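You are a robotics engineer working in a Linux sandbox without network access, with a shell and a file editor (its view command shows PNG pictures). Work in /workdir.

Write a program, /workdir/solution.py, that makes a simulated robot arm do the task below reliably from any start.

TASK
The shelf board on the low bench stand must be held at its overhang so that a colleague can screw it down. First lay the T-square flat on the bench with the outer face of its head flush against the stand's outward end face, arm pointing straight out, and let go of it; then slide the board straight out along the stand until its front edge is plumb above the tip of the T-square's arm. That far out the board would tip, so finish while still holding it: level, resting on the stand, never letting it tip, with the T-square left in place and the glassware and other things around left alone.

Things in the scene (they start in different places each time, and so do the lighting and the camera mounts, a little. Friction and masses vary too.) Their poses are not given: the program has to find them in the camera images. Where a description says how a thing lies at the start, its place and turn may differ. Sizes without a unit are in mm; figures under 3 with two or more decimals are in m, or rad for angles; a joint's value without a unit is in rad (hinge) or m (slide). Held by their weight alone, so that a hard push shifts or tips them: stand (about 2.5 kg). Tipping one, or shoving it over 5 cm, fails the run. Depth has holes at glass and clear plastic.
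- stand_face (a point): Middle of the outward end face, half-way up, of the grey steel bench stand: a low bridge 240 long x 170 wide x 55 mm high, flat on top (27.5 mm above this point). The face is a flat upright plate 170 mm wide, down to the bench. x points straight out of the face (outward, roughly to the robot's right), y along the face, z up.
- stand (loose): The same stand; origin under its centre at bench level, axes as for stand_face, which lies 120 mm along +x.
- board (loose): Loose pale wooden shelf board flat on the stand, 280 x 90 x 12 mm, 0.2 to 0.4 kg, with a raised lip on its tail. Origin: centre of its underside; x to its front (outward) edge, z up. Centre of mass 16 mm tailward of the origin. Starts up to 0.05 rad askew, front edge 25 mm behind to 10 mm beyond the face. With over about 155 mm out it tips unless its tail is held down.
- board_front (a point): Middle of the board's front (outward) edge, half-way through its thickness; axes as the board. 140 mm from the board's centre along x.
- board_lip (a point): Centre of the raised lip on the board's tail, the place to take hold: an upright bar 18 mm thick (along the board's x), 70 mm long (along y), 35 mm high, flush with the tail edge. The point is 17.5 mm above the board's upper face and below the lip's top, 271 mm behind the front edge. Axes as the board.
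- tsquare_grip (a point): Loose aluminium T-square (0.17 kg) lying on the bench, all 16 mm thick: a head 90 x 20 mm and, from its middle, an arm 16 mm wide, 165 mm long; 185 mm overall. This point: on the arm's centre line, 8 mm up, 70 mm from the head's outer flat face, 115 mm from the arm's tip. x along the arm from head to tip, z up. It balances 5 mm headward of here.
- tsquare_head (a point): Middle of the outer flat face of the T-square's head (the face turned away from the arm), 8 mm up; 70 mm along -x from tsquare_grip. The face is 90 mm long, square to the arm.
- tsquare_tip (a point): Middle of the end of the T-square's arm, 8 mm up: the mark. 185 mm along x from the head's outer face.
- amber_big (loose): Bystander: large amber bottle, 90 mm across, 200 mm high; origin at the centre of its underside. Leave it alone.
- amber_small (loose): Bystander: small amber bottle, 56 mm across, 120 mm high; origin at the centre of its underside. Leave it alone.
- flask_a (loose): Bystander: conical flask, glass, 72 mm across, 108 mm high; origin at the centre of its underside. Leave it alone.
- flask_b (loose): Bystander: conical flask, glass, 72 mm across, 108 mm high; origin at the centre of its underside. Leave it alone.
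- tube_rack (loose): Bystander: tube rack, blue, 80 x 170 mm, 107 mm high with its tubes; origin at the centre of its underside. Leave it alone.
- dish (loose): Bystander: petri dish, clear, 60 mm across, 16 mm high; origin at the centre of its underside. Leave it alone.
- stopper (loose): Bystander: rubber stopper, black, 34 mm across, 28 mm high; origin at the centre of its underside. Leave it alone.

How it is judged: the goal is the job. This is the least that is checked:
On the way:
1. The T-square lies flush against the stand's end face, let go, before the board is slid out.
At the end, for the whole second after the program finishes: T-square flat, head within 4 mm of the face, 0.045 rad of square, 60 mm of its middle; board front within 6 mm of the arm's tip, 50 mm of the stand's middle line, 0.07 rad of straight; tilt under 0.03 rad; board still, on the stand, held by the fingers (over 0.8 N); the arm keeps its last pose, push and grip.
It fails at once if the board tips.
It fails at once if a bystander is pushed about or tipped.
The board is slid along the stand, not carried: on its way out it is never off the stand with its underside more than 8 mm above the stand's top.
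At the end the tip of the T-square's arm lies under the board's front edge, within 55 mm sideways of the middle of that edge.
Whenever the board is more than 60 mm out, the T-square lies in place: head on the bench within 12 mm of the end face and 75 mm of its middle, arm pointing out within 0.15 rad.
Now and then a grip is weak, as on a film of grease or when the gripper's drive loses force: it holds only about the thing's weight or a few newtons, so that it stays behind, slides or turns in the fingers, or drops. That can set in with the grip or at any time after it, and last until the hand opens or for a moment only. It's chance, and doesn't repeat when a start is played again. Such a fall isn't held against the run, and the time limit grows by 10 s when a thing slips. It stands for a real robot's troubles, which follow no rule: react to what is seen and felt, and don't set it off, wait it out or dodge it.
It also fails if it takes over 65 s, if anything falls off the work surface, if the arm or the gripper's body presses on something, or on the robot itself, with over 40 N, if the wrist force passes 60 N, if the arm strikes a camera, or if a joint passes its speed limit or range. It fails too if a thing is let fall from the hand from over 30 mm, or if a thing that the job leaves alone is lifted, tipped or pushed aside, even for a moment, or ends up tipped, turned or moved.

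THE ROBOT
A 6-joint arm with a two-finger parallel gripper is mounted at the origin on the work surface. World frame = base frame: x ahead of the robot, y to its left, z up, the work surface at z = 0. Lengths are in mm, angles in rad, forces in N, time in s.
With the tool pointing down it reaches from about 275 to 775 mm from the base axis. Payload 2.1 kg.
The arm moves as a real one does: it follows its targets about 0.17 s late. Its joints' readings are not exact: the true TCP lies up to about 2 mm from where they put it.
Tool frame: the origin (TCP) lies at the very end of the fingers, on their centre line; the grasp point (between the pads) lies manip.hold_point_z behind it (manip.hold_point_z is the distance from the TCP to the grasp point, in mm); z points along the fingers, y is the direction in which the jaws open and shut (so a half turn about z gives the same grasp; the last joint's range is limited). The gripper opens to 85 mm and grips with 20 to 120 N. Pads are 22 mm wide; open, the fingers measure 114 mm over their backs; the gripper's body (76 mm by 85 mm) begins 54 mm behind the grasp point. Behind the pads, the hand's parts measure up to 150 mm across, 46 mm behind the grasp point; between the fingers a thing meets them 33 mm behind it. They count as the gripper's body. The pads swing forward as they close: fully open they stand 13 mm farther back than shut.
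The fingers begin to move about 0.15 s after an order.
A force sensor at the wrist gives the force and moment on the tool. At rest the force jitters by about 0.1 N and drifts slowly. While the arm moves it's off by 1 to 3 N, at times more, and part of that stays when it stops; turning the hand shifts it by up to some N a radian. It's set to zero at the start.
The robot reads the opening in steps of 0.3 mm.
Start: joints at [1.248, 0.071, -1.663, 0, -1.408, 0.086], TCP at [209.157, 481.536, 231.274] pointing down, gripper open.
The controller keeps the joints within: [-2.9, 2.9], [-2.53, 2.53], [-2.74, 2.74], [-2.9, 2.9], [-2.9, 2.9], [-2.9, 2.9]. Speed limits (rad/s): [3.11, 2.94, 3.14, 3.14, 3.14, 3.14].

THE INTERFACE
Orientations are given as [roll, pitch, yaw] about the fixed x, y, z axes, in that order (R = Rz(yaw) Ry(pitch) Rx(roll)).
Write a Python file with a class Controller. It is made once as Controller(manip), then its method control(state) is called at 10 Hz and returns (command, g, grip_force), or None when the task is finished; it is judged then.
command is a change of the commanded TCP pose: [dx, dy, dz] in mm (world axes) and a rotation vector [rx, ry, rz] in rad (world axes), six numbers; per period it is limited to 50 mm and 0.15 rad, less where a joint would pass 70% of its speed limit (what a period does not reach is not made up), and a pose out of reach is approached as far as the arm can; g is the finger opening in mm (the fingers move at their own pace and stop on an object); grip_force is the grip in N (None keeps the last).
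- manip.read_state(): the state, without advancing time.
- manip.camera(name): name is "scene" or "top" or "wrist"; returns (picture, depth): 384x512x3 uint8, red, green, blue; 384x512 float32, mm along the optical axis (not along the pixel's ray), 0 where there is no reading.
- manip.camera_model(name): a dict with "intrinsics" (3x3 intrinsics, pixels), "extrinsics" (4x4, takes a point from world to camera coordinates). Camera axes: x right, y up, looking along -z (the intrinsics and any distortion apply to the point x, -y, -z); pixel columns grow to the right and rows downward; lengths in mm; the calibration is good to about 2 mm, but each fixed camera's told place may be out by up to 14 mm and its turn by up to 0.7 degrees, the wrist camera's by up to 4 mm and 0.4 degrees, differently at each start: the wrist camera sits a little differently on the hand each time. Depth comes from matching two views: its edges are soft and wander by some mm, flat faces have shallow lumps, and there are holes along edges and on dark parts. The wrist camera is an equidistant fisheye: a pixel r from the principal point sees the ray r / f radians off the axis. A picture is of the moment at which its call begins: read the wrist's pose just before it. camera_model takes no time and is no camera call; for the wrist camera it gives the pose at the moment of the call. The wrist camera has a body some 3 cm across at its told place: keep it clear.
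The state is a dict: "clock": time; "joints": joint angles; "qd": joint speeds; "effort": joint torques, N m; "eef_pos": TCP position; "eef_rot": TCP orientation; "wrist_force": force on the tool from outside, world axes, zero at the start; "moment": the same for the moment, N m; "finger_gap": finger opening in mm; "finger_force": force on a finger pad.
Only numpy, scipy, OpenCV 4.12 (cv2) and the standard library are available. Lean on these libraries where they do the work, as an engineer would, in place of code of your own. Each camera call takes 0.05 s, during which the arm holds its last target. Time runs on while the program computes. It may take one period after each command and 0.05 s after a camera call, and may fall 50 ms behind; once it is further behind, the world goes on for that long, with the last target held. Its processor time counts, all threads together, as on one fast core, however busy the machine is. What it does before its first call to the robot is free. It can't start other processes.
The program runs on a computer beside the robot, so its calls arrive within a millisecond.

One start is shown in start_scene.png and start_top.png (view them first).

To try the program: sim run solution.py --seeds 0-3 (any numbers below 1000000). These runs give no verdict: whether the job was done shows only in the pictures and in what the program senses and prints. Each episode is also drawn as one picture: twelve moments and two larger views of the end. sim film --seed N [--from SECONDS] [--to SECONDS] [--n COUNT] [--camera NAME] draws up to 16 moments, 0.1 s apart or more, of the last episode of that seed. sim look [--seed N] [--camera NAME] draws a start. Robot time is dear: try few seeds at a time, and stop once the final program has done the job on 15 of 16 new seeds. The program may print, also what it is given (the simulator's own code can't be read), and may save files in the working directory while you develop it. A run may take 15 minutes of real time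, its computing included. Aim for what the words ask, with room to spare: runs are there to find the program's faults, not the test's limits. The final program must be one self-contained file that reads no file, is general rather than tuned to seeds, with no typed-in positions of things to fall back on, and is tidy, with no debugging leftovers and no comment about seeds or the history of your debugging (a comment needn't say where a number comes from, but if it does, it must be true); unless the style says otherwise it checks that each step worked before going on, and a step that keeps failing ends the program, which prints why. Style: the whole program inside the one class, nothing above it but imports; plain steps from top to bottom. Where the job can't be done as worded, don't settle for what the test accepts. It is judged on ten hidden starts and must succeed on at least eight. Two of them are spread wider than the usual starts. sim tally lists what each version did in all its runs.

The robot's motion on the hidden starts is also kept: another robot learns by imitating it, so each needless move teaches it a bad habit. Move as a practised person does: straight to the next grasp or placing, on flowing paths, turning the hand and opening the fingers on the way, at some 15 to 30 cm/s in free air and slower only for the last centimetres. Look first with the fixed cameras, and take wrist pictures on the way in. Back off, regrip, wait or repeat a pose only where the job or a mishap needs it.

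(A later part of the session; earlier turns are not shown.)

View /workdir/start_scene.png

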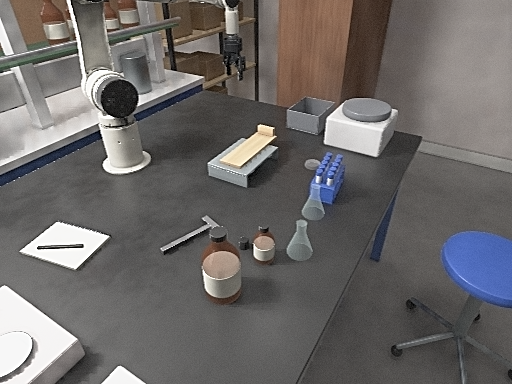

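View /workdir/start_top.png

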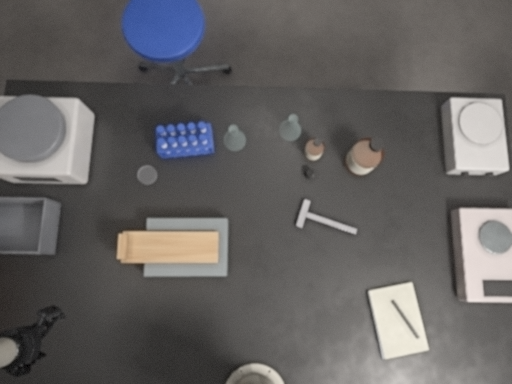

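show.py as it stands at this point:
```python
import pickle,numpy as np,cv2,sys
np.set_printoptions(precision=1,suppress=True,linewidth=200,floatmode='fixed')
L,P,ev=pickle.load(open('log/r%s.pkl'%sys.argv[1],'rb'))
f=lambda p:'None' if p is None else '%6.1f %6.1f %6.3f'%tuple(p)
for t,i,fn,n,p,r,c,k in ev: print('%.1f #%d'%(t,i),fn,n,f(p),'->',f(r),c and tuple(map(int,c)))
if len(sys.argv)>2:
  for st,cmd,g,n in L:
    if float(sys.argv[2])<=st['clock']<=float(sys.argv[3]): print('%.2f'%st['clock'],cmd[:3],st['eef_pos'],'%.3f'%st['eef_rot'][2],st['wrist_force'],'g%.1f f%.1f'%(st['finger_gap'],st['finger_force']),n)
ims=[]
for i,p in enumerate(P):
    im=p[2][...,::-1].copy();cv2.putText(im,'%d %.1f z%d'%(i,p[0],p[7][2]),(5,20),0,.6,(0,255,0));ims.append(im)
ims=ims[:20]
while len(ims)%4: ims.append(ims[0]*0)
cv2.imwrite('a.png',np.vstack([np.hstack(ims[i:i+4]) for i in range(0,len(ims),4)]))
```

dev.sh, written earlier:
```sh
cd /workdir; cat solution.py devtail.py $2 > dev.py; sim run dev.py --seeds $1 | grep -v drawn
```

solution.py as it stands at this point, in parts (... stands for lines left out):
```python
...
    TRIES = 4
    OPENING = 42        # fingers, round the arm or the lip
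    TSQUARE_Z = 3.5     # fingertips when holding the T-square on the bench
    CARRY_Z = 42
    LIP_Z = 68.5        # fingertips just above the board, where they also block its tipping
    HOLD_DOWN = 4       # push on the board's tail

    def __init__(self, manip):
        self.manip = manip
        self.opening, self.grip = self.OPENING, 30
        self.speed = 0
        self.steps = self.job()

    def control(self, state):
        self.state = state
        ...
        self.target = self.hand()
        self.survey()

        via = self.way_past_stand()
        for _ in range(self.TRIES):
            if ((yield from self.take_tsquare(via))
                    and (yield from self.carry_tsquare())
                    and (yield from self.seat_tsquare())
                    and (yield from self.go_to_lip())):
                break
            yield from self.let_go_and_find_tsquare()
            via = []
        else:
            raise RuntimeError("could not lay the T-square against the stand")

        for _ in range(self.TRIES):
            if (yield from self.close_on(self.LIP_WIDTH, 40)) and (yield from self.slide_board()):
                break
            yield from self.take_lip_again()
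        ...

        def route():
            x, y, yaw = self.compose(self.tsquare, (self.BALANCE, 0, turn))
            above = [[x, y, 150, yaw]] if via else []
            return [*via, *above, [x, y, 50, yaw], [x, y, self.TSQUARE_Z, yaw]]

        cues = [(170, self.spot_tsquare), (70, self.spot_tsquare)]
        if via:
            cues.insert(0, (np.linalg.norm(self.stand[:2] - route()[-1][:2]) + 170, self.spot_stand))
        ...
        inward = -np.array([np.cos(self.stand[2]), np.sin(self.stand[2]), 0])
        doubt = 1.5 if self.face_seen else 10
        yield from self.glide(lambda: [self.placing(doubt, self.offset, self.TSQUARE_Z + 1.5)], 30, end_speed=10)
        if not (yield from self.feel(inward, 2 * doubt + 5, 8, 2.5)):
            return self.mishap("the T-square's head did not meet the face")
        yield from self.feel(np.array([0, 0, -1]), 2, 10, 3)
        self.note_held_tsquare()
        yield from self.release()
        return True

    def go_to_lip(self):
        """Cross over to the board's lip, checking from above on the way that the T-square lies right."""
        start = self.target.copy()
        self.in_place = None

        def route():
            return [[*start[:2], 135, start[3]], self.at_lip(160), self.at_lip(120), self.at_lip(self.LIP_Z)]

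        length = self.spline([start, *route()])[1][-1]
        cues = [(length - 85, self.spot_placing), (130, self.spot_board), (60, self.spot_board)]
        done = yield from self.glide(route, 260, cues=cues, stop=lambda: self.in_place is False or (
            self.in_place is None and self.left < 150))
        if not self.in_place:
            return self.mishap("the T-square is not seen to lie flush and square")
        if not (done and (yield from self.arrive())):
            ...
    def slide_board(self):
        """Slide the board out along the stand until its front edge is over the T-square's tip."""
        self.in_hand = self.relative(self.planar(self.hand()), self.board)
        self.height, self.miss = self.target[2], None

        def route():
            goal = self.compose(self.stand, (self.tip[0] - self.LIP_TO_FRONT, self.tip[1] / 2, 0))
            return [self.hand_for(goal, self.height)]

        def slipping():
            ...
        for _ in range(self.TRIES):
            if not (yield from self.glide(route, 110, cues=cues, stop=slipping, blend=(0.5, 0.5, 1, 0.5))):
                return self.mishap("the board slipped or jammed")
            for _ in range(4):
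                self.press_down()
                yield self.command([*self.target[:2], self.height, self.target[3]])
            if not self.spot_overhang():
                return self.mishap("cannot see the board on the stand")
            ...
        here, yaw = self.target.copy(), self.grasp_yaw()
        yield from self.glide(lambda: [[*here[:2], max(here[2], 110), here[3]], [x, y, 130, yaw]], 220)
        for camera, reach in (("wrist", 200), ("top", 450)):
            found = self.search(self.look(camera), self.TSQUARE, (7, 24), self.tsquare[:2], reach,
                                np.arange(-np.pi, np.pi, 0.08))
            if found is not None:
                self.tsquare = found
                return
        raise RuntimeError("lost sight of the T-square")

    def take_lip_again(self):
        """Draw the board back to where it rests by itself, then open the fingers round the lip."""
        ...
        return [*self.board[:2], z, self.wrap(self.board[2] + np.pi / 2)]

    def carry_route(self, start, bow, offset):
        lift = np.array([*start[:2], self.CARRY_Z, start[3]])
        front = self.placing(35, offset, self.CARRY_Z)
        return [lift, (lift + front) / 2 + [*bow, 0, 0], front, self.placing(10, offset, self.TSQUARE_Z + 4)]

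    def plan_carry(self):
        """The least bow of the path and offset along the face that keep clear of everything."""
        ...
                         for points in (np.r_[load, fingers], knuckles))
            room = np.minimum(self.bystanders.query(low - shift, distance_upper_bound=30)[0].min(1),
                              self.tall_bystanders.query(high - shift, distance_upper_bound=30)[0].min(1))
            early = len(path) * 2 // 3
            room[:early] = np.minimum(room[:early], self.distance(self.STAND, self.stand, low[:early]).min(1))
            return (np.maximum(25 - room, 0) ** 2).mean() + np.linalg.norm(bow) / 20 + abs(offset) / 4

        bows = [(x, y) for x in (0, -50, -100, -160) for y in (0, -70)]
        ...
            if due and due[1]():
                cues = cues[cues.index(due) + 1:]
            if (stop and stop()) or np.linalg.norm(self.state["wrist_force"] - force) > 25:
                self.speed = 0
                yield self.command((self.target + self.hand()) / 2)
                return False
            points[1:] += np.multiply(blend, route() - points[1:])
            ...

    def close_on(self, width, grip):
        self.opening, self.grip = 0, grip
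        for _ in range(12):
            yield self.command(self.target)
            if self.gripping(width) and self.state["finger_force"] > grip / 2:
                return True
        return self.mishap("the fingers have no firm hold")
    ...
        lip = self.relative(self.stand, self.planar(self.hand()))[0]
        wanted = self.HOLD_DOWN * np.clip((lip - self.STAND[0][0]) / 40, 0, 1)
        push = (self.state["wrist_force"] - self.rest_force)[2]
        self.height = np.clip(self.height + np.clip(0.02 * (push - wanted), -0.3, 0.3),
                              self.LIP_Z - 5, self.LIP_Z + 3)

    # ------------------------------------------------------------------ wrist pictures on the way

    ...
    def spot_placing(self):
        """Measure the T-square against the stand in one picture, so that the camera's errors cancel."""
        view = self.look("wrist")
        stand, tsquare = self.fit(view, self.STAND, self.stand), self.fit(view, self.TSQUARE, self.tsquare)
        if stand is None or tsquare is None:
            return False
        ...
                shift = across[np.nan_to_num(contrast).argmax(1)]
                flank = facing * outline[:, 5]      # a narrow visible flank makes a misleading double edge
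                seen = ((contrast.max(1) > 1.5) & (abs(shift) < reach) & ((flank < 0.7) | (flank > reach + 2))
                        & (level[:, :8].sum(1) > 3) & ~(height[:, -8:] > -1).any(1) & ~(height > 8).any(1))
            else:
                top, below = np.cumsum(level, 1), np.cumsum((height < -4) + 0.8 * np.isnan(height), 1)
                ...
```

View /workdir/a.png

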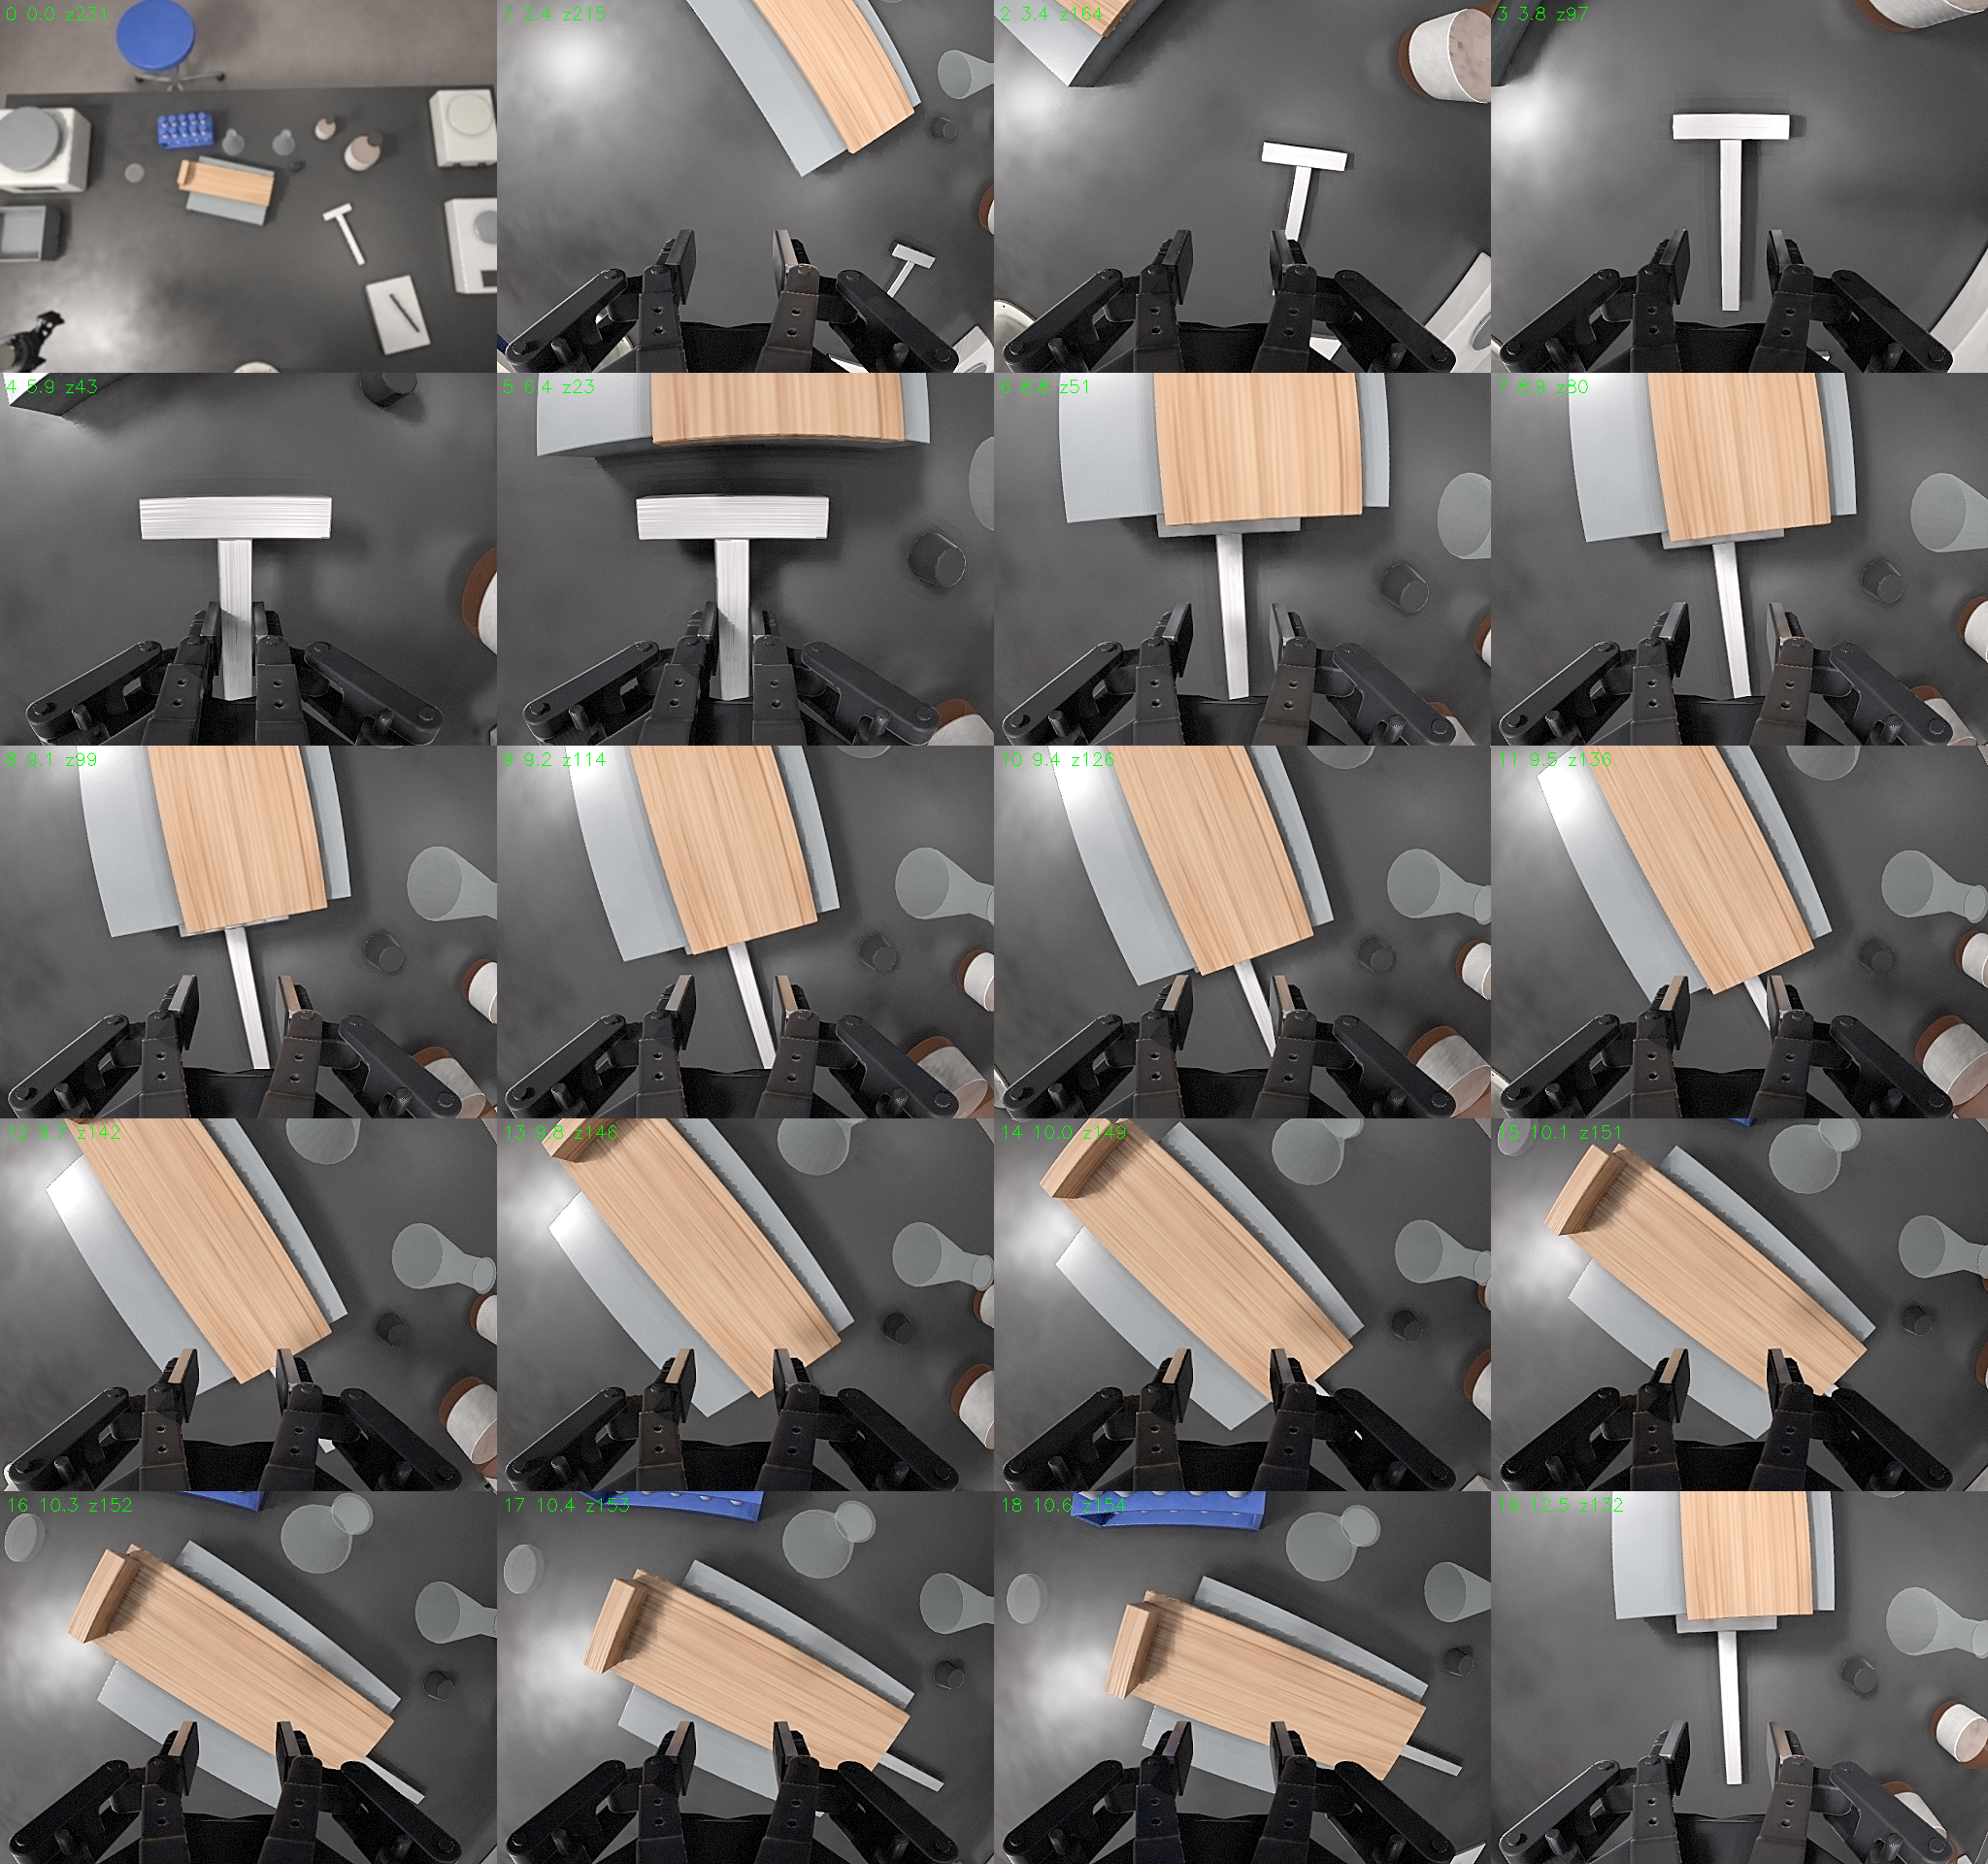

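```bash
cd /workdir; cat > ed.py <<'E'
def edit(*pairs):
    s=open('/workdir/solution.py').read()
    for a,b in zip(pairs[::2],pairs[1::2]):
        assert s.count(a)==1,(s.count(a),a)
        s=s.replace(a,b)
    open('/workdir/solution.py','w').write(s)
E
python3 - <<'E'
from ed import edit
edit('''        via = self.way_past_stand()
        for _ in range(self.TRIES):
            if ((yield from self.take_tsquare(via))
                    and (yield from self.carry_tsquare())
                    and (yield from self.seat_tsquare())
                    and (yield from self.go_to_lip())):
                break
''','''        via = self.way_past_stand()
        for _ in range(self.TRIES):
            laid = self.in_place or ((yield from self.take_tsquare(via))
                                     and (yield from self.carry_tsquare())
                                     and (yield from self.seat_tsquare()))
            if laid and (yield from self.go_to_lip()):
                break
''',
'''        self.speed = 0
        self.steps''','''        self.speed = 0
        self.in_place = None    # whether the T-square has been seen to lie right; None until seen
        self.steps''',
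'CARRY_Z = 42','CARRY_Z = 38',
'LIP_Z = 68.5 ','LIP_Z = 68   ',
'''            above = [[x, y, 150, yaw]] if via else []
            return [*via, *above, [x, y, 50, yaw], [x, y, self.TSQUARE_Z, yaw]]
''','''            return [*via, [x, y, 180 if via else 90, yaw], [x, y, self.TSQUARE_Z, yaw]]
''',
'[(170, self.spot_tsquare), (70, self.spot_tsquare)]','[(150, self.spot_tsquare), (70, self.spot_tsquare)]',
'''        if not (yield from self.feel(inward, 2 * doubt + 5, 8, 2.5)):
            return self.mishap("the T-square's head did not meet the face")
        yield from self.feel(np.array([0, 0, -1]), 2, 10, 3)
        self.note_held_tsquare()
        yield from self.release()
''','''        if not (yield from self.feel(inward, 2 * doubt + 5, 8, 2.5)):
            return self.mishap("the T-square's head did not meet the face")
        yield from self.feel(np.array([0, 0, -1]), 2, 10, 3)
        self.note_held_tsquare()
        yield from self.release()
        self.in_place = None
''',
'''        self.in_place = None

        def route():
            return [[*start[:2], 135, start[3]], self.at_lip(160), self.at_lip(120), self.at_lip(self.LIP_Z)]

        length = self.spline([start, *route()])[1][-1]
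        cues = [(length - 85, self.spot_placing), (130, self.spot_board), (60, self.spot_board)]
        done = yield from self.glide(route, 260, cues=cues, stop=lambda: self.in_place is False or (
            self.in_place is None and self.left < 150))
''','''        # Leaning outward on the way up lets the camera see past the board to the T-square's head.
        rise = [] if self.in_place else [[*self.spread((*start[:2], self.stand[2]), (30, 0)), 125, start[3]]]

        def route():
            return [*rise, self.at_lip(190), self.at_lip(self.LIP_Z)]

        length = self.spline([start, *route()])[1][-1]
        cues = [(140, self.spot_board), (60, self.spot_board)]
        if not self.in_place:
            cues.insert(0, (length - 55, self.spot_placing))
        done = yield from self.glide(route, 260, cues=cues, stop=lambda: self.in_place is False or (
            self.in_place is None and self.left < length - 220))
''',
'''        self.height, self.miss = self.target[2], None

        def route():
            goal = self.compose(self.stand, (self.tip[0] - self.LIP_TO_FRONT, self.tip[1] / 2, 0))
''','''        self.height = self.target[2]
        line = np.clip(self.relative(self.stand, self.board)[1], max(self.tip[1], 0) - 22, min(self.tip[1], 0) + 22)

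        def route():
            goal = self.compose(self.stand, (self.tip[0] - self.LIP_TO_FRONT, line, 0))
''',
'''            for _ in range(4):
                self.press_down()
''','''            for step in range(20):
                if 2 < self.press_down() < 9 and step >= 3:
                    break
''',
'''        self.height = np.clip(self.height + np.clip(0.02 * (push - wanted), -0.3, 0.3),
                              self.LIP_Z - 5, self.LIP_Z + 3)
''','''        self.height = np.clip(self.height + np.clip(0.012 * (push - wanted), -0.3, 0.3),
                              self.LIP_Z - 5, self.LIP_Z + 4)
        return push
''',
'''(yield from self.close_on(self.LIP_WIDTH, 40)) and''','''(yield from self.close_on(self.LIP_WIDTH, 30)) and''',
'''        for _ in range(12):
            yield self.command(self.target)
''','''        for step in range(12):
            # The pads swing forward as they close; rising a little keeps them from pressing the thing down.
            yield self.command(self.target + [0, 0, 1.2 * (step == 1), 0])
''',
'''            found = self.search(self.look(camera), self.TSQUARE, (7, 24), self.tsquare[:2], reach,
                                np.arange(-np.pi, np.pi, 0.08))
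            if found is not None:
                self.tsquare = found
                return
''','''            found = self.search(self.look(camera), self.TSQUARE, (7, 24), self.tsquare[:2], reach,
                                np.arange(-np.pi, np.pi, 0.08))
            if found is not None:
                self.tsquare, self.in_place = found, None
                self.spot_placing()
                return
''',
'''        lift = np.array([*start[:2], self.CARRY_Z, start[3]])
        front = self.placing(35, offset, self.CARRY_Z)
        return [lift, (lift + front) / 2 + [*bow, 0, 0], front, self.placing(10, offset, self.TSQUARE_Z + 4)]
''','''        end = self.placing(10, offset, self.TSQUARE_Z + 4)
        scale = min(np.linalg.norm((end - start) * [1, 1, 0, 130]) / 80, 1)
        height = end[2] + scale * (self.CARRY_Z - end[2])
        lift, front = np.array([*start[:2], height, start[3]]), self.placing(10 + 25 * scale, offset, height)
        return [lift, (lift + front) / 2 + [*bow, 0, 0], front, end]
''',
'''            early = len(path) * 2 // 3
            room[:early] = np.minimum(room[:early], self.distance(self.STAND, self.stand, low[:early]).min(1))
''','''            from_stand = self.distance(self.STAND, self.stand, low).min(1)
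            room[from_stand < min(from_stand[0], from_stand[-1]) - 3] = 0
''',
'''(level[:, :8].sum(1) > 3) & ~(height[:, -8:] > -1).any(1) & ~(height > 8).any(1))''',
'''(level[:, 2:12].sum(1) > 3) & ~(height[:, -8:] > -1).any(1) & ~(height[:, 8:] > 8).any(1))''',
'''self.fit(view, self.STAND, self.stand), self.fit(view, self.TSQUARE, self.tsquare)''','''self.fit(view, self.STAND, self.stand), self.fit(view, self.TSQUARE, self.tsquare, ends=10)''',
)
E
cat > hold.py <<'E'
_B2=Controller
class Controller(_B2):
    def job(s):
        yield from super().job()
        for _ in range(15): yield s.command(s.target)
        s.look('scene');s.look('top')
E
bash dev.sh 0-3 hold.py; python3 show.py 4 4 40
```

View /workdir/a.png

```text
seed 0: ran (15.54 s, 0.19 s of it while the program computed)
  peaks (forces smoothed over 0.04 s; joint_speed as a share of its limit): {'wrist_N': 12.89, 'joint_speed': 0.41}
  printed:
    14.2 s: cannot see the board on the stand
    Stopped: lip
    /workdir/log/r5.pkl tip [184.72   0.2   -0.  ] miss None F [0.95 2.02 4.22] h 68.7 plan ((0, 0), 0)
seed 1: ran (24.02 s, 0.33 s of it while the program computed)
  peaks (forces smoothed over 0.04 s; joint_speed as a share of its limit): {'wrist_N': 31.65, 'joint_speed': 0.43}
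  printed:
    6.2 s: the T-square slipped on the way
    14.2 s: the T-square's head did not meet the face
    Done: holding the board at its overhang.
    /workdir/log/r6.pkl tip [184.77 -23.6   -0.  ] miss [-0.62 22.24  0.  ] F [-1.71  1.4   5.46] h 68.6 plan ((-160, 0), -24)
seed 2: ran (15.75 s, 0.25 s of it while the program computed)
  peaks (forces smoothed over 0.04 s; joint_speed as a share of its limit): {'wrist_N': 8.09, 'joint_speed': 0.43}
  printed:
    7.5 s: the T-square's head did not meet the face
    14.4 s: cannot see the board on the stand
    Stopped: lip
    /workdir/log/r7.pkl tip [184.93  -0.54  -0.  ] miss [-123.93    5.36   -0.05] F [0.54 2.38 5.  ] h 68.9 plan ((0, 0), 0)
seed 3: ran (16.67 s, 0.17 s of it while the program computed)
  peaks (forces smoothed over 0.04 s; joint_speed as a share of its limit): {'wrist_N': 12.9, 'joint_speed': 0.42}
  printed:
    Done: holding the board at its overhang.
    /workdir/log/r4.pkl tip [184.75   0.17  -0.  ] miss [-0.48  1.52 -0.  ] F [0.14 2.02 5.25] h 68.8 plan ((0, 0), 0)
4 run
2.4 #1 spot_stand S  555.0  -40.0 -1.521 ->  548.1  -42.2 -1.540 (95, 146, 241)
2.4 #1 spot_stand B  541.1  257.7 -1.571 ->  540.3  250.7 -1.573 (43, 62, 105)
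3.5 #2 spot_tsquare T  528.1 -232.2 -1.782 ->  530.1 -225.7 -1.789 (42, 115, 157)
3.7 #3 spot_tsquare T  530.1 -225.7 -1.789 ->  530.5 -225.9 -1.790 (37, 117, 154)
5.7 #4 spot_in_hand T  540.9 -142.5  4.632 ->  542.3 -142.1  4.631 (39, 30, 74)
5.7 #4 spot_in_hand S  548.1  -42.2 -1.540 -> None (0, 0, 0)
6.2 #5 spot_in_hand T  548.7  -62.8  4.740 ->  548.5  -62.7  4.742 (39, 31, 74)
6.2 #5 spot_in_hand S  548.1  -42.2 -1.540 ->  549.1  -41.5 -1.538 (83, 23, 106)
8.5 #6 spot_placing S  549.1  -41.5 -1.538 ->  549.0  -41.2 -1.541 (83, 38, 121)
8.5 #6 spot_placing T  549.3  -40.4 -1.538 ->  549.5  -40.9 -1.542 (36, 85, 121)
9.9 #7 spot_board S  549.0  -41.2 -1.541 ->  547.6  -42.1 -1.541 (88, 106, 195)
9.9 #7 spot_board B  540.3  250.7 -1.573 ->  541.1  249.8 -1.572 (73, 53, 158)
10.3 #8 spot_board S  547.6  -42.1 -1.541 ->  547.1  -42.2 -1.540 (81, 111, 192)
10.3 #8 spot_board B  541.1  249.8 -1.572 ->  540.7  250.0 -1.574 (87, 67, 164)
12.3 #9 spot_overhang S  547.1  -42.2 -1.540 ->  547.2  -43.0 -1.541 (58, 90, 148)
12.3 #9 spot_overhang B  543.2  161.9 -1.560 ->  542.4  161.3 -1.556 (23, 41, 64)
13.1 #10 spot_overhang S  547.2  -43.0 -1.541 ->  547.6  -43.1 -1.541 (89, 79, 168)
13.1 #10 spot_overhang B  545.8   84.4 -1.547 ->  545.8   84.4 -1.548 (25, 40, 65)
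13.7 #11 spot_overhang S  547.6  -43.1 -1.541 ->  548.3  -43.3 -1.539 (95, 79, 174)
13.7 #11 spot_overhang B  547.8   43.6 -1.541 ->  547.5   43.5 -1.540 (23, 41, 64)
4.08 [ 516.3 -289.4   10.1] [ 516.0 -287.7   44.9] 1.351 [-0.7 -0.7 -0.3] g41.9 f0.0 job/take_tsquare/glide
4.17 [ 516.4 -289.4    4.3] [ 516.1 -288.7   29.1] 1.351 [ 0.9  0.3 -1.0] g41.9 f0.0 job/take_tsquare/glide
4.28 [ 516.4 -289.4    3.5] [ 516.1 -289.0   16.9] 1.351 [ 1.0 -0.1 -0.5] g41.9 f0.0 job/take_tsquare/glide
4.38 [ 516.4 -289.4    3.5] [ 516.2 -289.0    9.0] 1.352 [-0.1 -0.7 -0.5] g41.9 f0.0 job/take_tsquare/arrive
4.47 [ 516.4 -289.4    3.5] [ 516.3 -289.1    5.5] 1.352 [-0.4  0.2  0.0] g41.9 f0.0 job/take_tsquare/close_on
4.58 [ 516.4 -289.4    4.7] [ 516.7 -289.2    4.8] 1.352 [-0.4  0.1 -0.0] g41.9 f0.0 job/take_tsquare/close_on
4.67 [ 516.4 -289.4    4.7] [ 516.8 -289.3    4.7] 1.352 [-0.6 -0.1  0.0] g36.2 f0.0 job/take_tsquare/close_on
4.78 [ 516.4 -289.4    4.7] [ 516.8 -289.3    4.7] 1.352 [-0.4 -0.1 -0.3] g21.1 f0.0 job/take_tsquare/close_on
4.88 [ 516.5 -289.0   10.7] [ 516.8 -289.3    4.8] 1.352 [0.5 0.5 3.4] g15.1 f32.0 job/carry_tsquare/glide
4.97 [ 517.2 -285.8   22.1] [ 516.4 -289.1    4.9] 1.352 [-0.8  0.4 -2.5] g15.1 f31.4 job/carry_tsquare/glide
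5.08 [ 520.2 -273.5   34.1] [ 515.4 -288.6    7.6] 1.352 [ 1.1 -1.2 -2.7] g15.1 f31.4 job/carry_tsquare/glide
5.17 [ 524.6 -254.9   38.0] [ 515.8 -286.6   16.0] 1.355 [-0.3 -1.9 -2.9] g15.1 f31.4 job/carry_tsquare/glide
5.28 [ 529.1 -235.9   38.0] [ 519.1 -279.0   27.8] 1.369 [ 0.2 -1.4 -2.5] g15.1 f31.4 job/carry_tsquare/glide
5.38 [ 533.7 -216.9   38.0] [ 523.6 -264.2   35.9] 1.395 [ 1.0 -0.7 -1.0] g15.1 f31.4 job/carry_tsquare/glide
5.47 [ 538.2 -197.9   38.0] [ 527.9 -245.5   38.4] 1.426 [-0.3  0.4 -2.8] g15.1 f31.4 job/carry_tsquare/glide
5.58 [ 542.8 -178.8   38.0] [ 531.8 -226.3   38.6] 1.459 [ 0.7 -0.6 -1.7] g15.1 f31.4 job/carry_tsquare/glide
5.67 [ 546.3 -159.8   35.7] [ 536.1 -207.2   38.7] 1.491 [-0.1 -0.3 -0.9] g15.1 f31.4 job/carry_tsquare/glide
5.83 [ 548.5 -143.2   29.2] [ 542.1 -182.3   38.7] 1.533 [ 0.6 -0.2 -2.3] g15.1 f31.4 job/carry_tsquare/glide
5.92 [ 549.4 -131.2   21.2] [ 545.0 -168.4   37.0] 1.555 [-1.8  1.1 -1.9] g15.1 f31.4 job/carry_tsquare/glide
6.03 [ 549.6 -123.3   13.9] [ 547.7 -152.5   32.9] 1.576 [-1.1 -0.3 -2.1] g15.1 f31.4 job/carry_tsquare/glide
6.12 [ 549.5 -118.5    8.6] [ 549.3 -138.4   26.3] 1.592 [ 0.2 -1.2 -2.4] g15.1 f31.4 job/carry_tsquare/glide
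6.22 [ 550.1 -117.3    7.5] [ 549.5 -128.2   18.4] 1.599 [-1.4  0.2 -2.5] g15.1 f31.4 job/carry_tsquare/glide
6.38 [ 550.2 -114.4    6.7] [ 549.1 -120.1   10.2] 1.603 [-0.5  0.7 -3.2] g15.1 f31.4 job/seat_tsquare/glide
6.47 [ 550.3 -111.5    5.9] [ 549.7 -118.3    8.6] 1.602 [-0.3 -0.6 -1.8] g15.1 f31.4 job/seat_tsquare/glide
6.58 [ 550.4 -108.6    5.0] [ 550.2 -116.2    7.7] 1.601 [-0.3  0.1 -1.5] g15.1 f31.4 job/seat_tsquare/glide
6.67 [ 550.5 -108.5    5.0] [ 550.4 -113.3    6.8] 1.602 [-0.2  0.4 -1.7] g15.1 f31.4 job/seat_tsquare/glide
6.78 [ 550.4 -107.7    5.0] [ 550.5 -110.4    6.0] 1.602 [ 0.2  0.5 -1.8] g15.1 f31.4 job/seat_tsquare/feel
6.88 [ 550.4 -106.9    5.0] [ 550.5 -108.7    5.5] 1.603 [-0.6 -0.2 -2.2] g15.1 f31.4 job/seat_tsquare/feel
6.97 [ 550.4 -106.1    5.0] [ 550.5 -108.0    5.3] 1.602 [-0.4  0.0 -2.2] g15.1 f31.4 job/seat_tsquare/feel
7.08 [ 550.3 -105.3    5.0] [ 550.4 -107.2    5.0] 1.602 [-0.3 -0.6 -1.9] g15.1 f31.4 job/seat_tsquare/feel
7.17 [ 550.3 -104.5    5.0] [ 550.3 -106.5    4.9] 1.602 [-0.8 -1.3  0.8] g15.1 f31.8 job/seat_tsquare/feel
7.28 [ 550.4 -105.5    5.0] [ 550.3 -106.0    4.9] 1.602 [-0.1 -4.6 -2.0] g15.1 f31.4 job/seat_tsquare/feel
7.38 [ 550.4 -105.5    4.0] [ 550.3 -105.9    5.0] 1.603 [ 0.0 -6.4 -2.2] g15.1 f31.4 job/seat_tsquare/feel
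7.47 [ 550.4 -105.5    3.0] [ 550.3 -105.8    5.0] 1.603 [-0.2 -6.5 -2.7] g15.1 f31.4 job/seat_tsquare/feel
7.58 [ 550.4 -105.5    3.0] [ 550.4 -105.8    5.0] 1.603 [-1.2 -6.0 -2.2] g15.1 f31.4 job/seat_tsquare/feel
7.67 [ 550.4 -105.5    4.3] [ 550.5 -105.8    4.8] 1.603 [-3.3 -4.1 11.0] g15.1 f33.0 job/seat_tsquare/feel
7.78 [ 550.4 -105.5    4.3] [ 550.5 -105.8    4.8] 1.603 [-3.9 -4.3 11.3] g15.1 f33.1 job/seat_tsquare/release
7.88 [ 550.4 -105.5    4.3] [ 550.5 -105.8    4.8] 1.603 [-3.4 -4.1 11.4] g15.1 f33.0 job/seat_tsquare/release
7.97 [ 550.4 -105.5    4.3] [ 550.6 -105.6    4.7] 1.603 [-0.0 -0.3 -0.1] g21.1 f0.0 job/seat_tsquare/release
8.07 [ 550.4 -106.8   10.2] [ 550.5 -105.4    4.7] 1.603 [-0.2 -0.5 -0.3] g35.8 f0.0 job/go_to_lip/glide
8.18 [ 550.5 -108.7   22.0] [ 550.4 -105.4    4.7] 1.603 [ 0.1 -0.6 -0.8] g41.9 f0.0 job/go_to_lip/glide
8.28 [ 550.5 -109.4   39.9] [ 549.3 -105.5    7.1] 1.603 [-1.0  0.7 -0.8] g41.9 f0.0 job/go_to_lip/glide
8.38 [ 550.4 -105.4   62.9] [ 549.4 -107.0   16.0] 1.600 [-0.2 -1.0 -0.3] g41.9 f0.0 job/go_to_lip/glide
8.47 [550.1 -94.9  85.1] [ 550.1 -108.2   31.4] 1.586 [ 0.2 -0.7  0.1] g41.9 f0.0 job/go_to_lip/glide
8.62 [549.7 -79.5 103.2] [ 551.4 -106.3   58.8] 1.548 [ 0.4 -0.5  0.1] g41.9 f0.0 job/go_to_lip/glide
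8.72 [549.2 -61.0 117.5] [550.5 -99.8  75.1] 1.501 [ 1.1 -0.6 -2.1] g41.9 f0.0 job/go_to_lip/glide
8.82 [548.6 -40.9 128.8] [550.4 -87.7  93.5] 1.435 [-1.8 -0.3 -1.0] g41.9 f0.0 job/go_to_lip/glide
8.93 [548.0 -19.7 137.8] [550.4 -71.3 110.0] 1.356 [ 1.2 -1.6  0.0] g41.9 f0.0 job/go_to_lip/glide
9.03 [547.4   2.0 145.0] [550.0 -52.3 123.2] 1.269 [ 2.2  0.4 -0.3] g41.9 f0.0 job/go_to_lip/glide
9.12 [546.8  24.2 150.8] [549.4 -31.8 133.6] 1.179 [ 0.9 -1.3 -1.1] g41.9 f0.0 job/go_to_lip/glide
9.22 [546.1  46.6 155.5] [548.7 -10.5 142.0] 1.086 [-0.0  0.4 -0.7] g41.9 f0.0 job/go_to_lip/glide
9.32 [545.5  69.3 159.3] [548.1  11.4 148.7] 0.992 [-1.3 -2.8 -0.3] g41.9 f0.0 job/go_to_lip/glide
9.43 [544.9  92.0 162.2] [547.4  33.7 154.1] 0.898 [-1.9 -0.5  0.3] g41.9 f0.0 job/go_to_lip/glide
9.53 [544.2 114.8 164.0] [546.8  56.2 158.5] 0.804 [-0.3 -1.4  1.2] g41.9 f0.0 job/go_to_lip/glide
9.62 [543.6 137.7 164.2] [546.3  78.9 162.7] 0.710 [-0.7 -0.7  1.0] g41.9 f0.0 job/go_to_lip/glide
9.72 [542.9 160.5 162.6] [545.7 101.6 165.2] 0.615 [-0.1 -1.0 -0.4] g41.9 f0.0 job/go_to_lip/glide
9.82 [542.3 183.0 158.3] [545.1 124.5 166.2] 0.521 [-0.0 -0.9  0.1] g41.9 f0.0 job/go_to_lip/glide
9.93 [542.0 204.6 150.1] [544.4 147.3 165.6] 0.426 [ 1.7 -0.9  1.2] g41.9 f0.0 job/go_to_lip/glide
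10.07 [541.6 223.9 136.9] [542.9 177.0 161.2] 0.308 [ 1.1  1.3 -0.7] g41.9 f0.0 job/go_to_lip/glide
10.18 [541.3 237.1 120.6] [543.0 193.8 156.1] 0.231 [-1.2 -0.6  0.1] g41.9 f0.0 job/go_to_lip/glide
10.28 [541.0 244.6 104.3] [543.0 212.6 146.2] 0.155 [ 1.2 -1.3  0.6] g41.9 f0.0 job/go_to_lip/glide
10.43 [540.8 248.2  89.9] [541.4 232.8 126.3] 0.075 [-2.1 -1.1 -1.4] g41.9 f0.0 job/go_to_lip/glide
10.53 [540.7 249.6  78.7] [542.2 240.6 114.9] 0.041 [-0.7  0.0 -0.1] g41.9 f0.0 job/go_to_lip/glide
10.62 [540.7 249.9  71.1] [542.2 245.9 101.3] 0.018 [-0.3 -1.3 -2.4] g41.9 f0.0 job/go_to_lip/glide
10.72 [540.7 250.0  68.0] [541.5 248.4  87.6] 0.006 [ 1.2 -0.1 -2.2] g41.9 f0.0 job/go_to_lip/glide
10.82 [540.7 250.0  68.0] [540.9 249.2  77.2] -0.000 [-0.9  0.7 -0.5] g41.9 f0.0 job/go_to_lip/arrive
10.93 [540.7 250.0  68.0] [540.8 249.6  71.5] -0.003 [-0.4 -0.3 -0.3] g41.9 f0.0 job/close_on
11.03 [540.7 250.0  69.2] [540.9 249.8  69.5] -0.003 [-0.1 -0.4 -0.4] g41.9 f0.0 job/close_on
11.12 [540.7 250.0  69.2] [541.1 250.1  69.3] -0.004 [ 0.2 -0.2 -0.6] g36.2 f0.0 job/close_on
11.22 [540.7 250.0  69.2] [541.0 250.2  69.3] -0.004 [-0.0 -0.3 -0.4] g21.1 f0.0 job/close_on
11.32 [540.9 244.0  69.2] [541.1 250.2  69.3] -0.003 [ 0.4 -1.1  3.0] g17.4 f32.5 job/slide_board/glide
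11.43 [541.2 233.0  69.2] [541.0 250.1  69.4] -0.003 [0.4 1.1 2.3] g17.4 f32.4 job/slide_board/glide
11.53 [541.6 222.0  69.2] [540.7 247.2  69.3] -0.000 [-0.4  2.6  3.6] g17.4 f32.6 job/slide_board/glide
11.62 [541.9 211.0  69.2] [540.9 238.9  69.4] 0.001 [0.4 2.0 2.1] g17.4 f32.4 job/slide_board/glide
11.72 [542.3 200.0  69.2] [541.3 227.9  69.4] 0.001 [0.1 1.5 0.5] g17.4 f32.1 job/slide_board/glide
11.82 [542.7 189.0  69.2] [541.8 216.7  69.4] 0.002 [ 0.0  0.7 -1.1] g17.4 f32.0 job/slide_board/glide
11.93 [543.0 178.0  69.3] [542.2 205.7  69.4] 0.003 [0.7 1.1 0.1] g17.4 f32.0 job/slide_board/glide
12.03 [543.4 167.0  69.3] [542.6 194.9  69.4] 0.005 [ 0.2  0.1 -1.2] g17.4 f31.9 job/slide_board/glide
12.12 [543.7 156.0  69.3] [542.9 184.0  69.4] 0.007 [ 0.4  0.8 -0.3] g17.4 f31.9 job/slide_board/glide
12.22 [544.1 145.0  69.2] [543.3 173.1  69.4] 0.009 [-0.9  0.2 -0.2] g17.4 f31.9 job/slide_board/glide
12.32 [544.7 134.1  69.2] [543.6 162.1  69.4] 0.011 [ 0.3  0.6 -0.8] g17.4 f31.8 job/slide_board/glide
12.47 [545.2 123.1  69.2] [544.1 147.7  69.4] 0.012 [-0.7 -0.5 -2.6] g17.4 f31.7 job/slide_board/glide
12.57 [545.7 112.1  69.1] [544.6 139.5  69.4] 0.015 [ 0.3  1.0 -1.7] g17.4 f31.9 job/slide_board/glide
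12.68 [546.2 101.1  69.1] [545.1 129.3  69.4] 0.016 [ 0.2  1.2 -1.0] g17.4 f31.9 job/slide_board/glide
12.78 [546.6  90.1  69.0] [545.6 118.3  69.4] 0.016 [ 0.2  0.4 -1.2] g17.4 f31.9 job/slide_board/glide
12.88 [547.0  79.1  69.0] [546.1 107.2  69.4] 0.018 [-0.1  0.5 -0.9] g17.4 f31.9 job/slide_board/glide
12.97 [547.4  68.1  68.9] [546.6  96.2  69.4] 0.019 [ 0.6  1.5 -0.5] g17.4 f32.0 job/slide_board/glide
13.07 [548.1  57.1  68.9] [547.1  85.3  69.4] 0.021 [-0.1 -0.2  1.1] g17.4 f32.1 job/slide_board/glide
13.22 [548.5  48.7  68.8] [547.7  70.9  69.4] 0.022 [-0.9  0.8  1.7] g17.4 f32.2 job/slide_board/glide
13.32 [548.7  44.1  68.8] [548.1  62.8  69.4] 0.024 [-0.5  1.3  3.9] g17.4 f32.3 job/slide_board/glide
13.43 [548.7  44.1  68.8] [548.6  54.1  69.4] 0.025 [-0.6  0.8  5.1] g17.4 f32.5 job/slide_board
13.53 [548.7  44.1  68.8] [548.9  47.7  69.4] 0.026 [0.2 1.0 3.9] g17.4 f32.7 job/slide_board
13.62 [548.7  44.1  68.8] [549.1  45.0  69.4] 0.026 [0.1 1.2 4.5] g17.4 f32.7 job/slide_board
13.72 [548.7  44.1  68.8] [549.1  44.4  69.4] 0.027 [-0.2  2.1  5.0] g17.4 f32.7 
13.88 [548.7  44.1  68.8] [549.1  44.4  69.4] 0.027 [-0.1  1.8  4.8] g17.4 f32.8 
13.97 [548.7  44.1  68.8] [549.1  44.4  69.4] 0.027 [-0.3  1.9  4.7] g17.4 f32.8 
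14.07 [548.7  44.1  68.8] [549.1  44.4  69.4] 0.027 [-0.3  1.7  4.9] g17.4 f32.8 
14.18 [548.7  44.1  68.8] [549.1  44.4  69.4] 0.027 [-0.0  1.5  5.1] g17.4 f32.8 
14.28 [548.7  44.1  68.8] [549.1  44.4  69.4] 0.027 [-0.2  1.8  5.0] g17.4 f32.8 
14.38 [548.7  44.1  68.8] [549.0  44.4  69.4] 0.027 [-0.3  1.9  5.0] g17.4 f32.8 
14.47 [548.7  44.1  68.8] [549.1  44.4  69.4] 0.027 [-0.1  1.5  5.0] g17.4 f32.8 
14.57 [548.7  44.1  68.8] [549.1  44.4  69.4] 0.027 [-0.1  1.8  5.1] g17.4 f32.8 
14.68 [548.7  44.1  68.8] [549.1  44.4  69.4] 0.027 [-0.4  1.6  5.1] g17.4 f32.8 
14.78 [548.7  44.1  68.8] [549.1  44.4  69.4] 0.027 [-0.0  1.7  5.1] g17.4 f32.8 
14.88 [548.7  44.1  68.8] [549.1  44.4  69.4] 0.027 [-0.2  1.7  4.9] g17.4 f32.8 
14.97 [548.7  44.1  68.8] [549.1  44.4  69.4] 0.027 [-0.2  1.7  5.1] g17.4 f32.8 
15.07 [548.7  44.1  68.8] [549.1  44.4  69.4] 0.027 [-0.1  1.5  5.0] g17.4 f32.8 
15.18 [548.7  44.1  68.8] [549.1  44.4  69.4] 0.027 [-0.2  1.6  4.9] g17.4 f32.8 
15.28 [548.7  44.1  68.8] [549.0  44.4  69.4] 0.027 [-0.3  1.8  5.0] g17.4 f32.8
```

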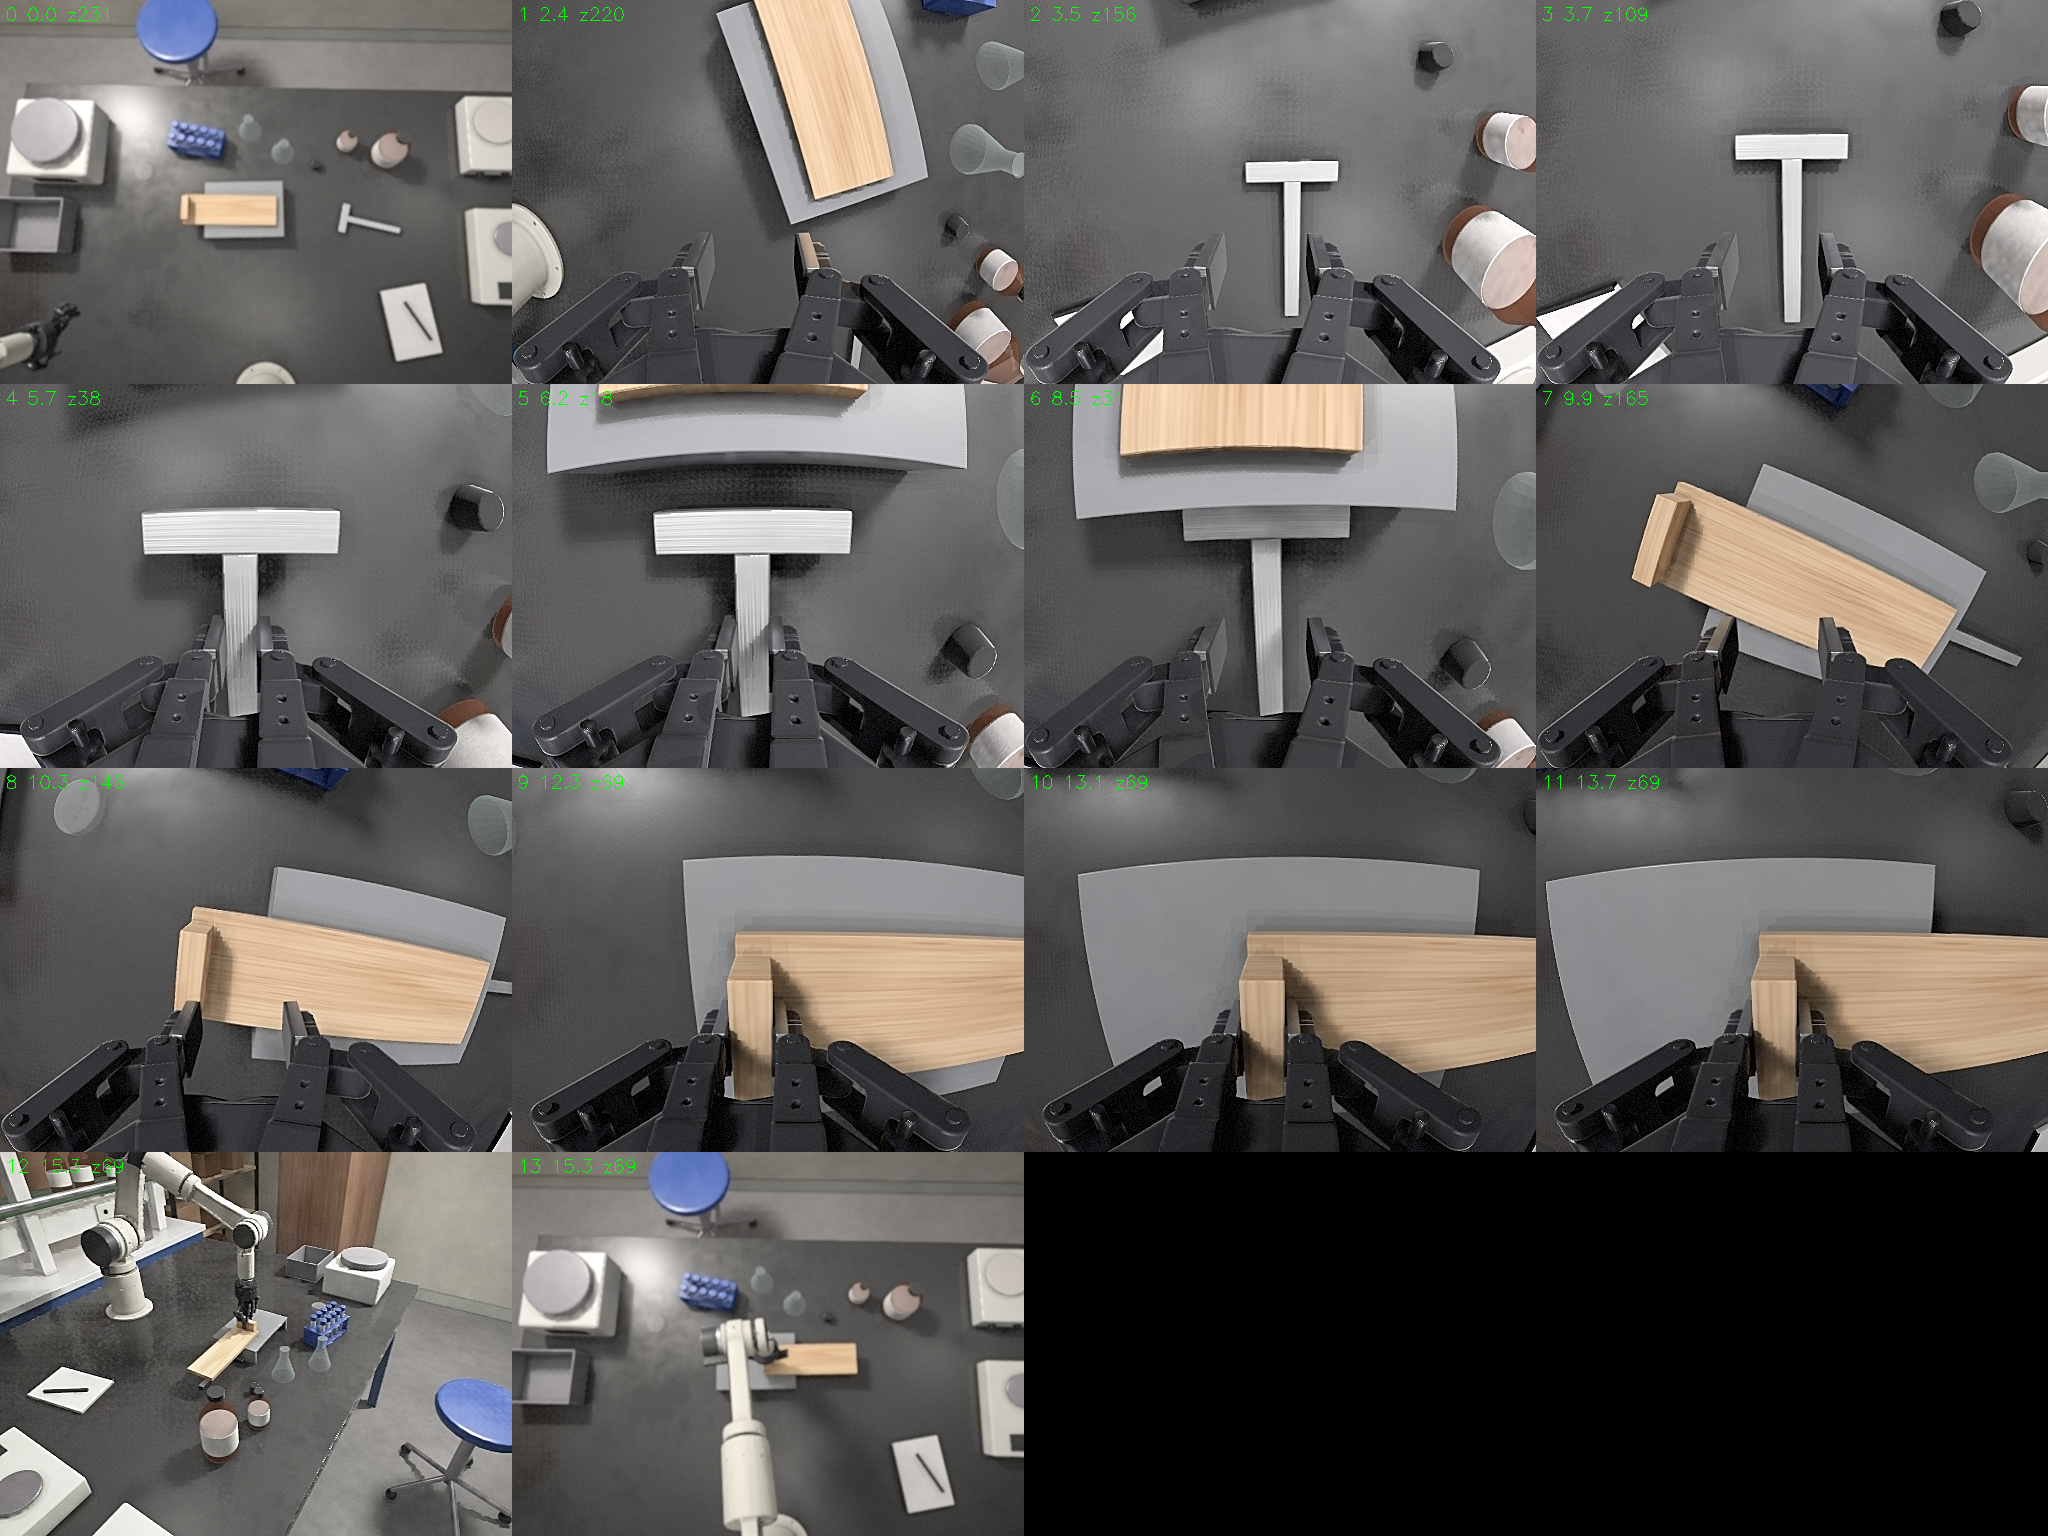

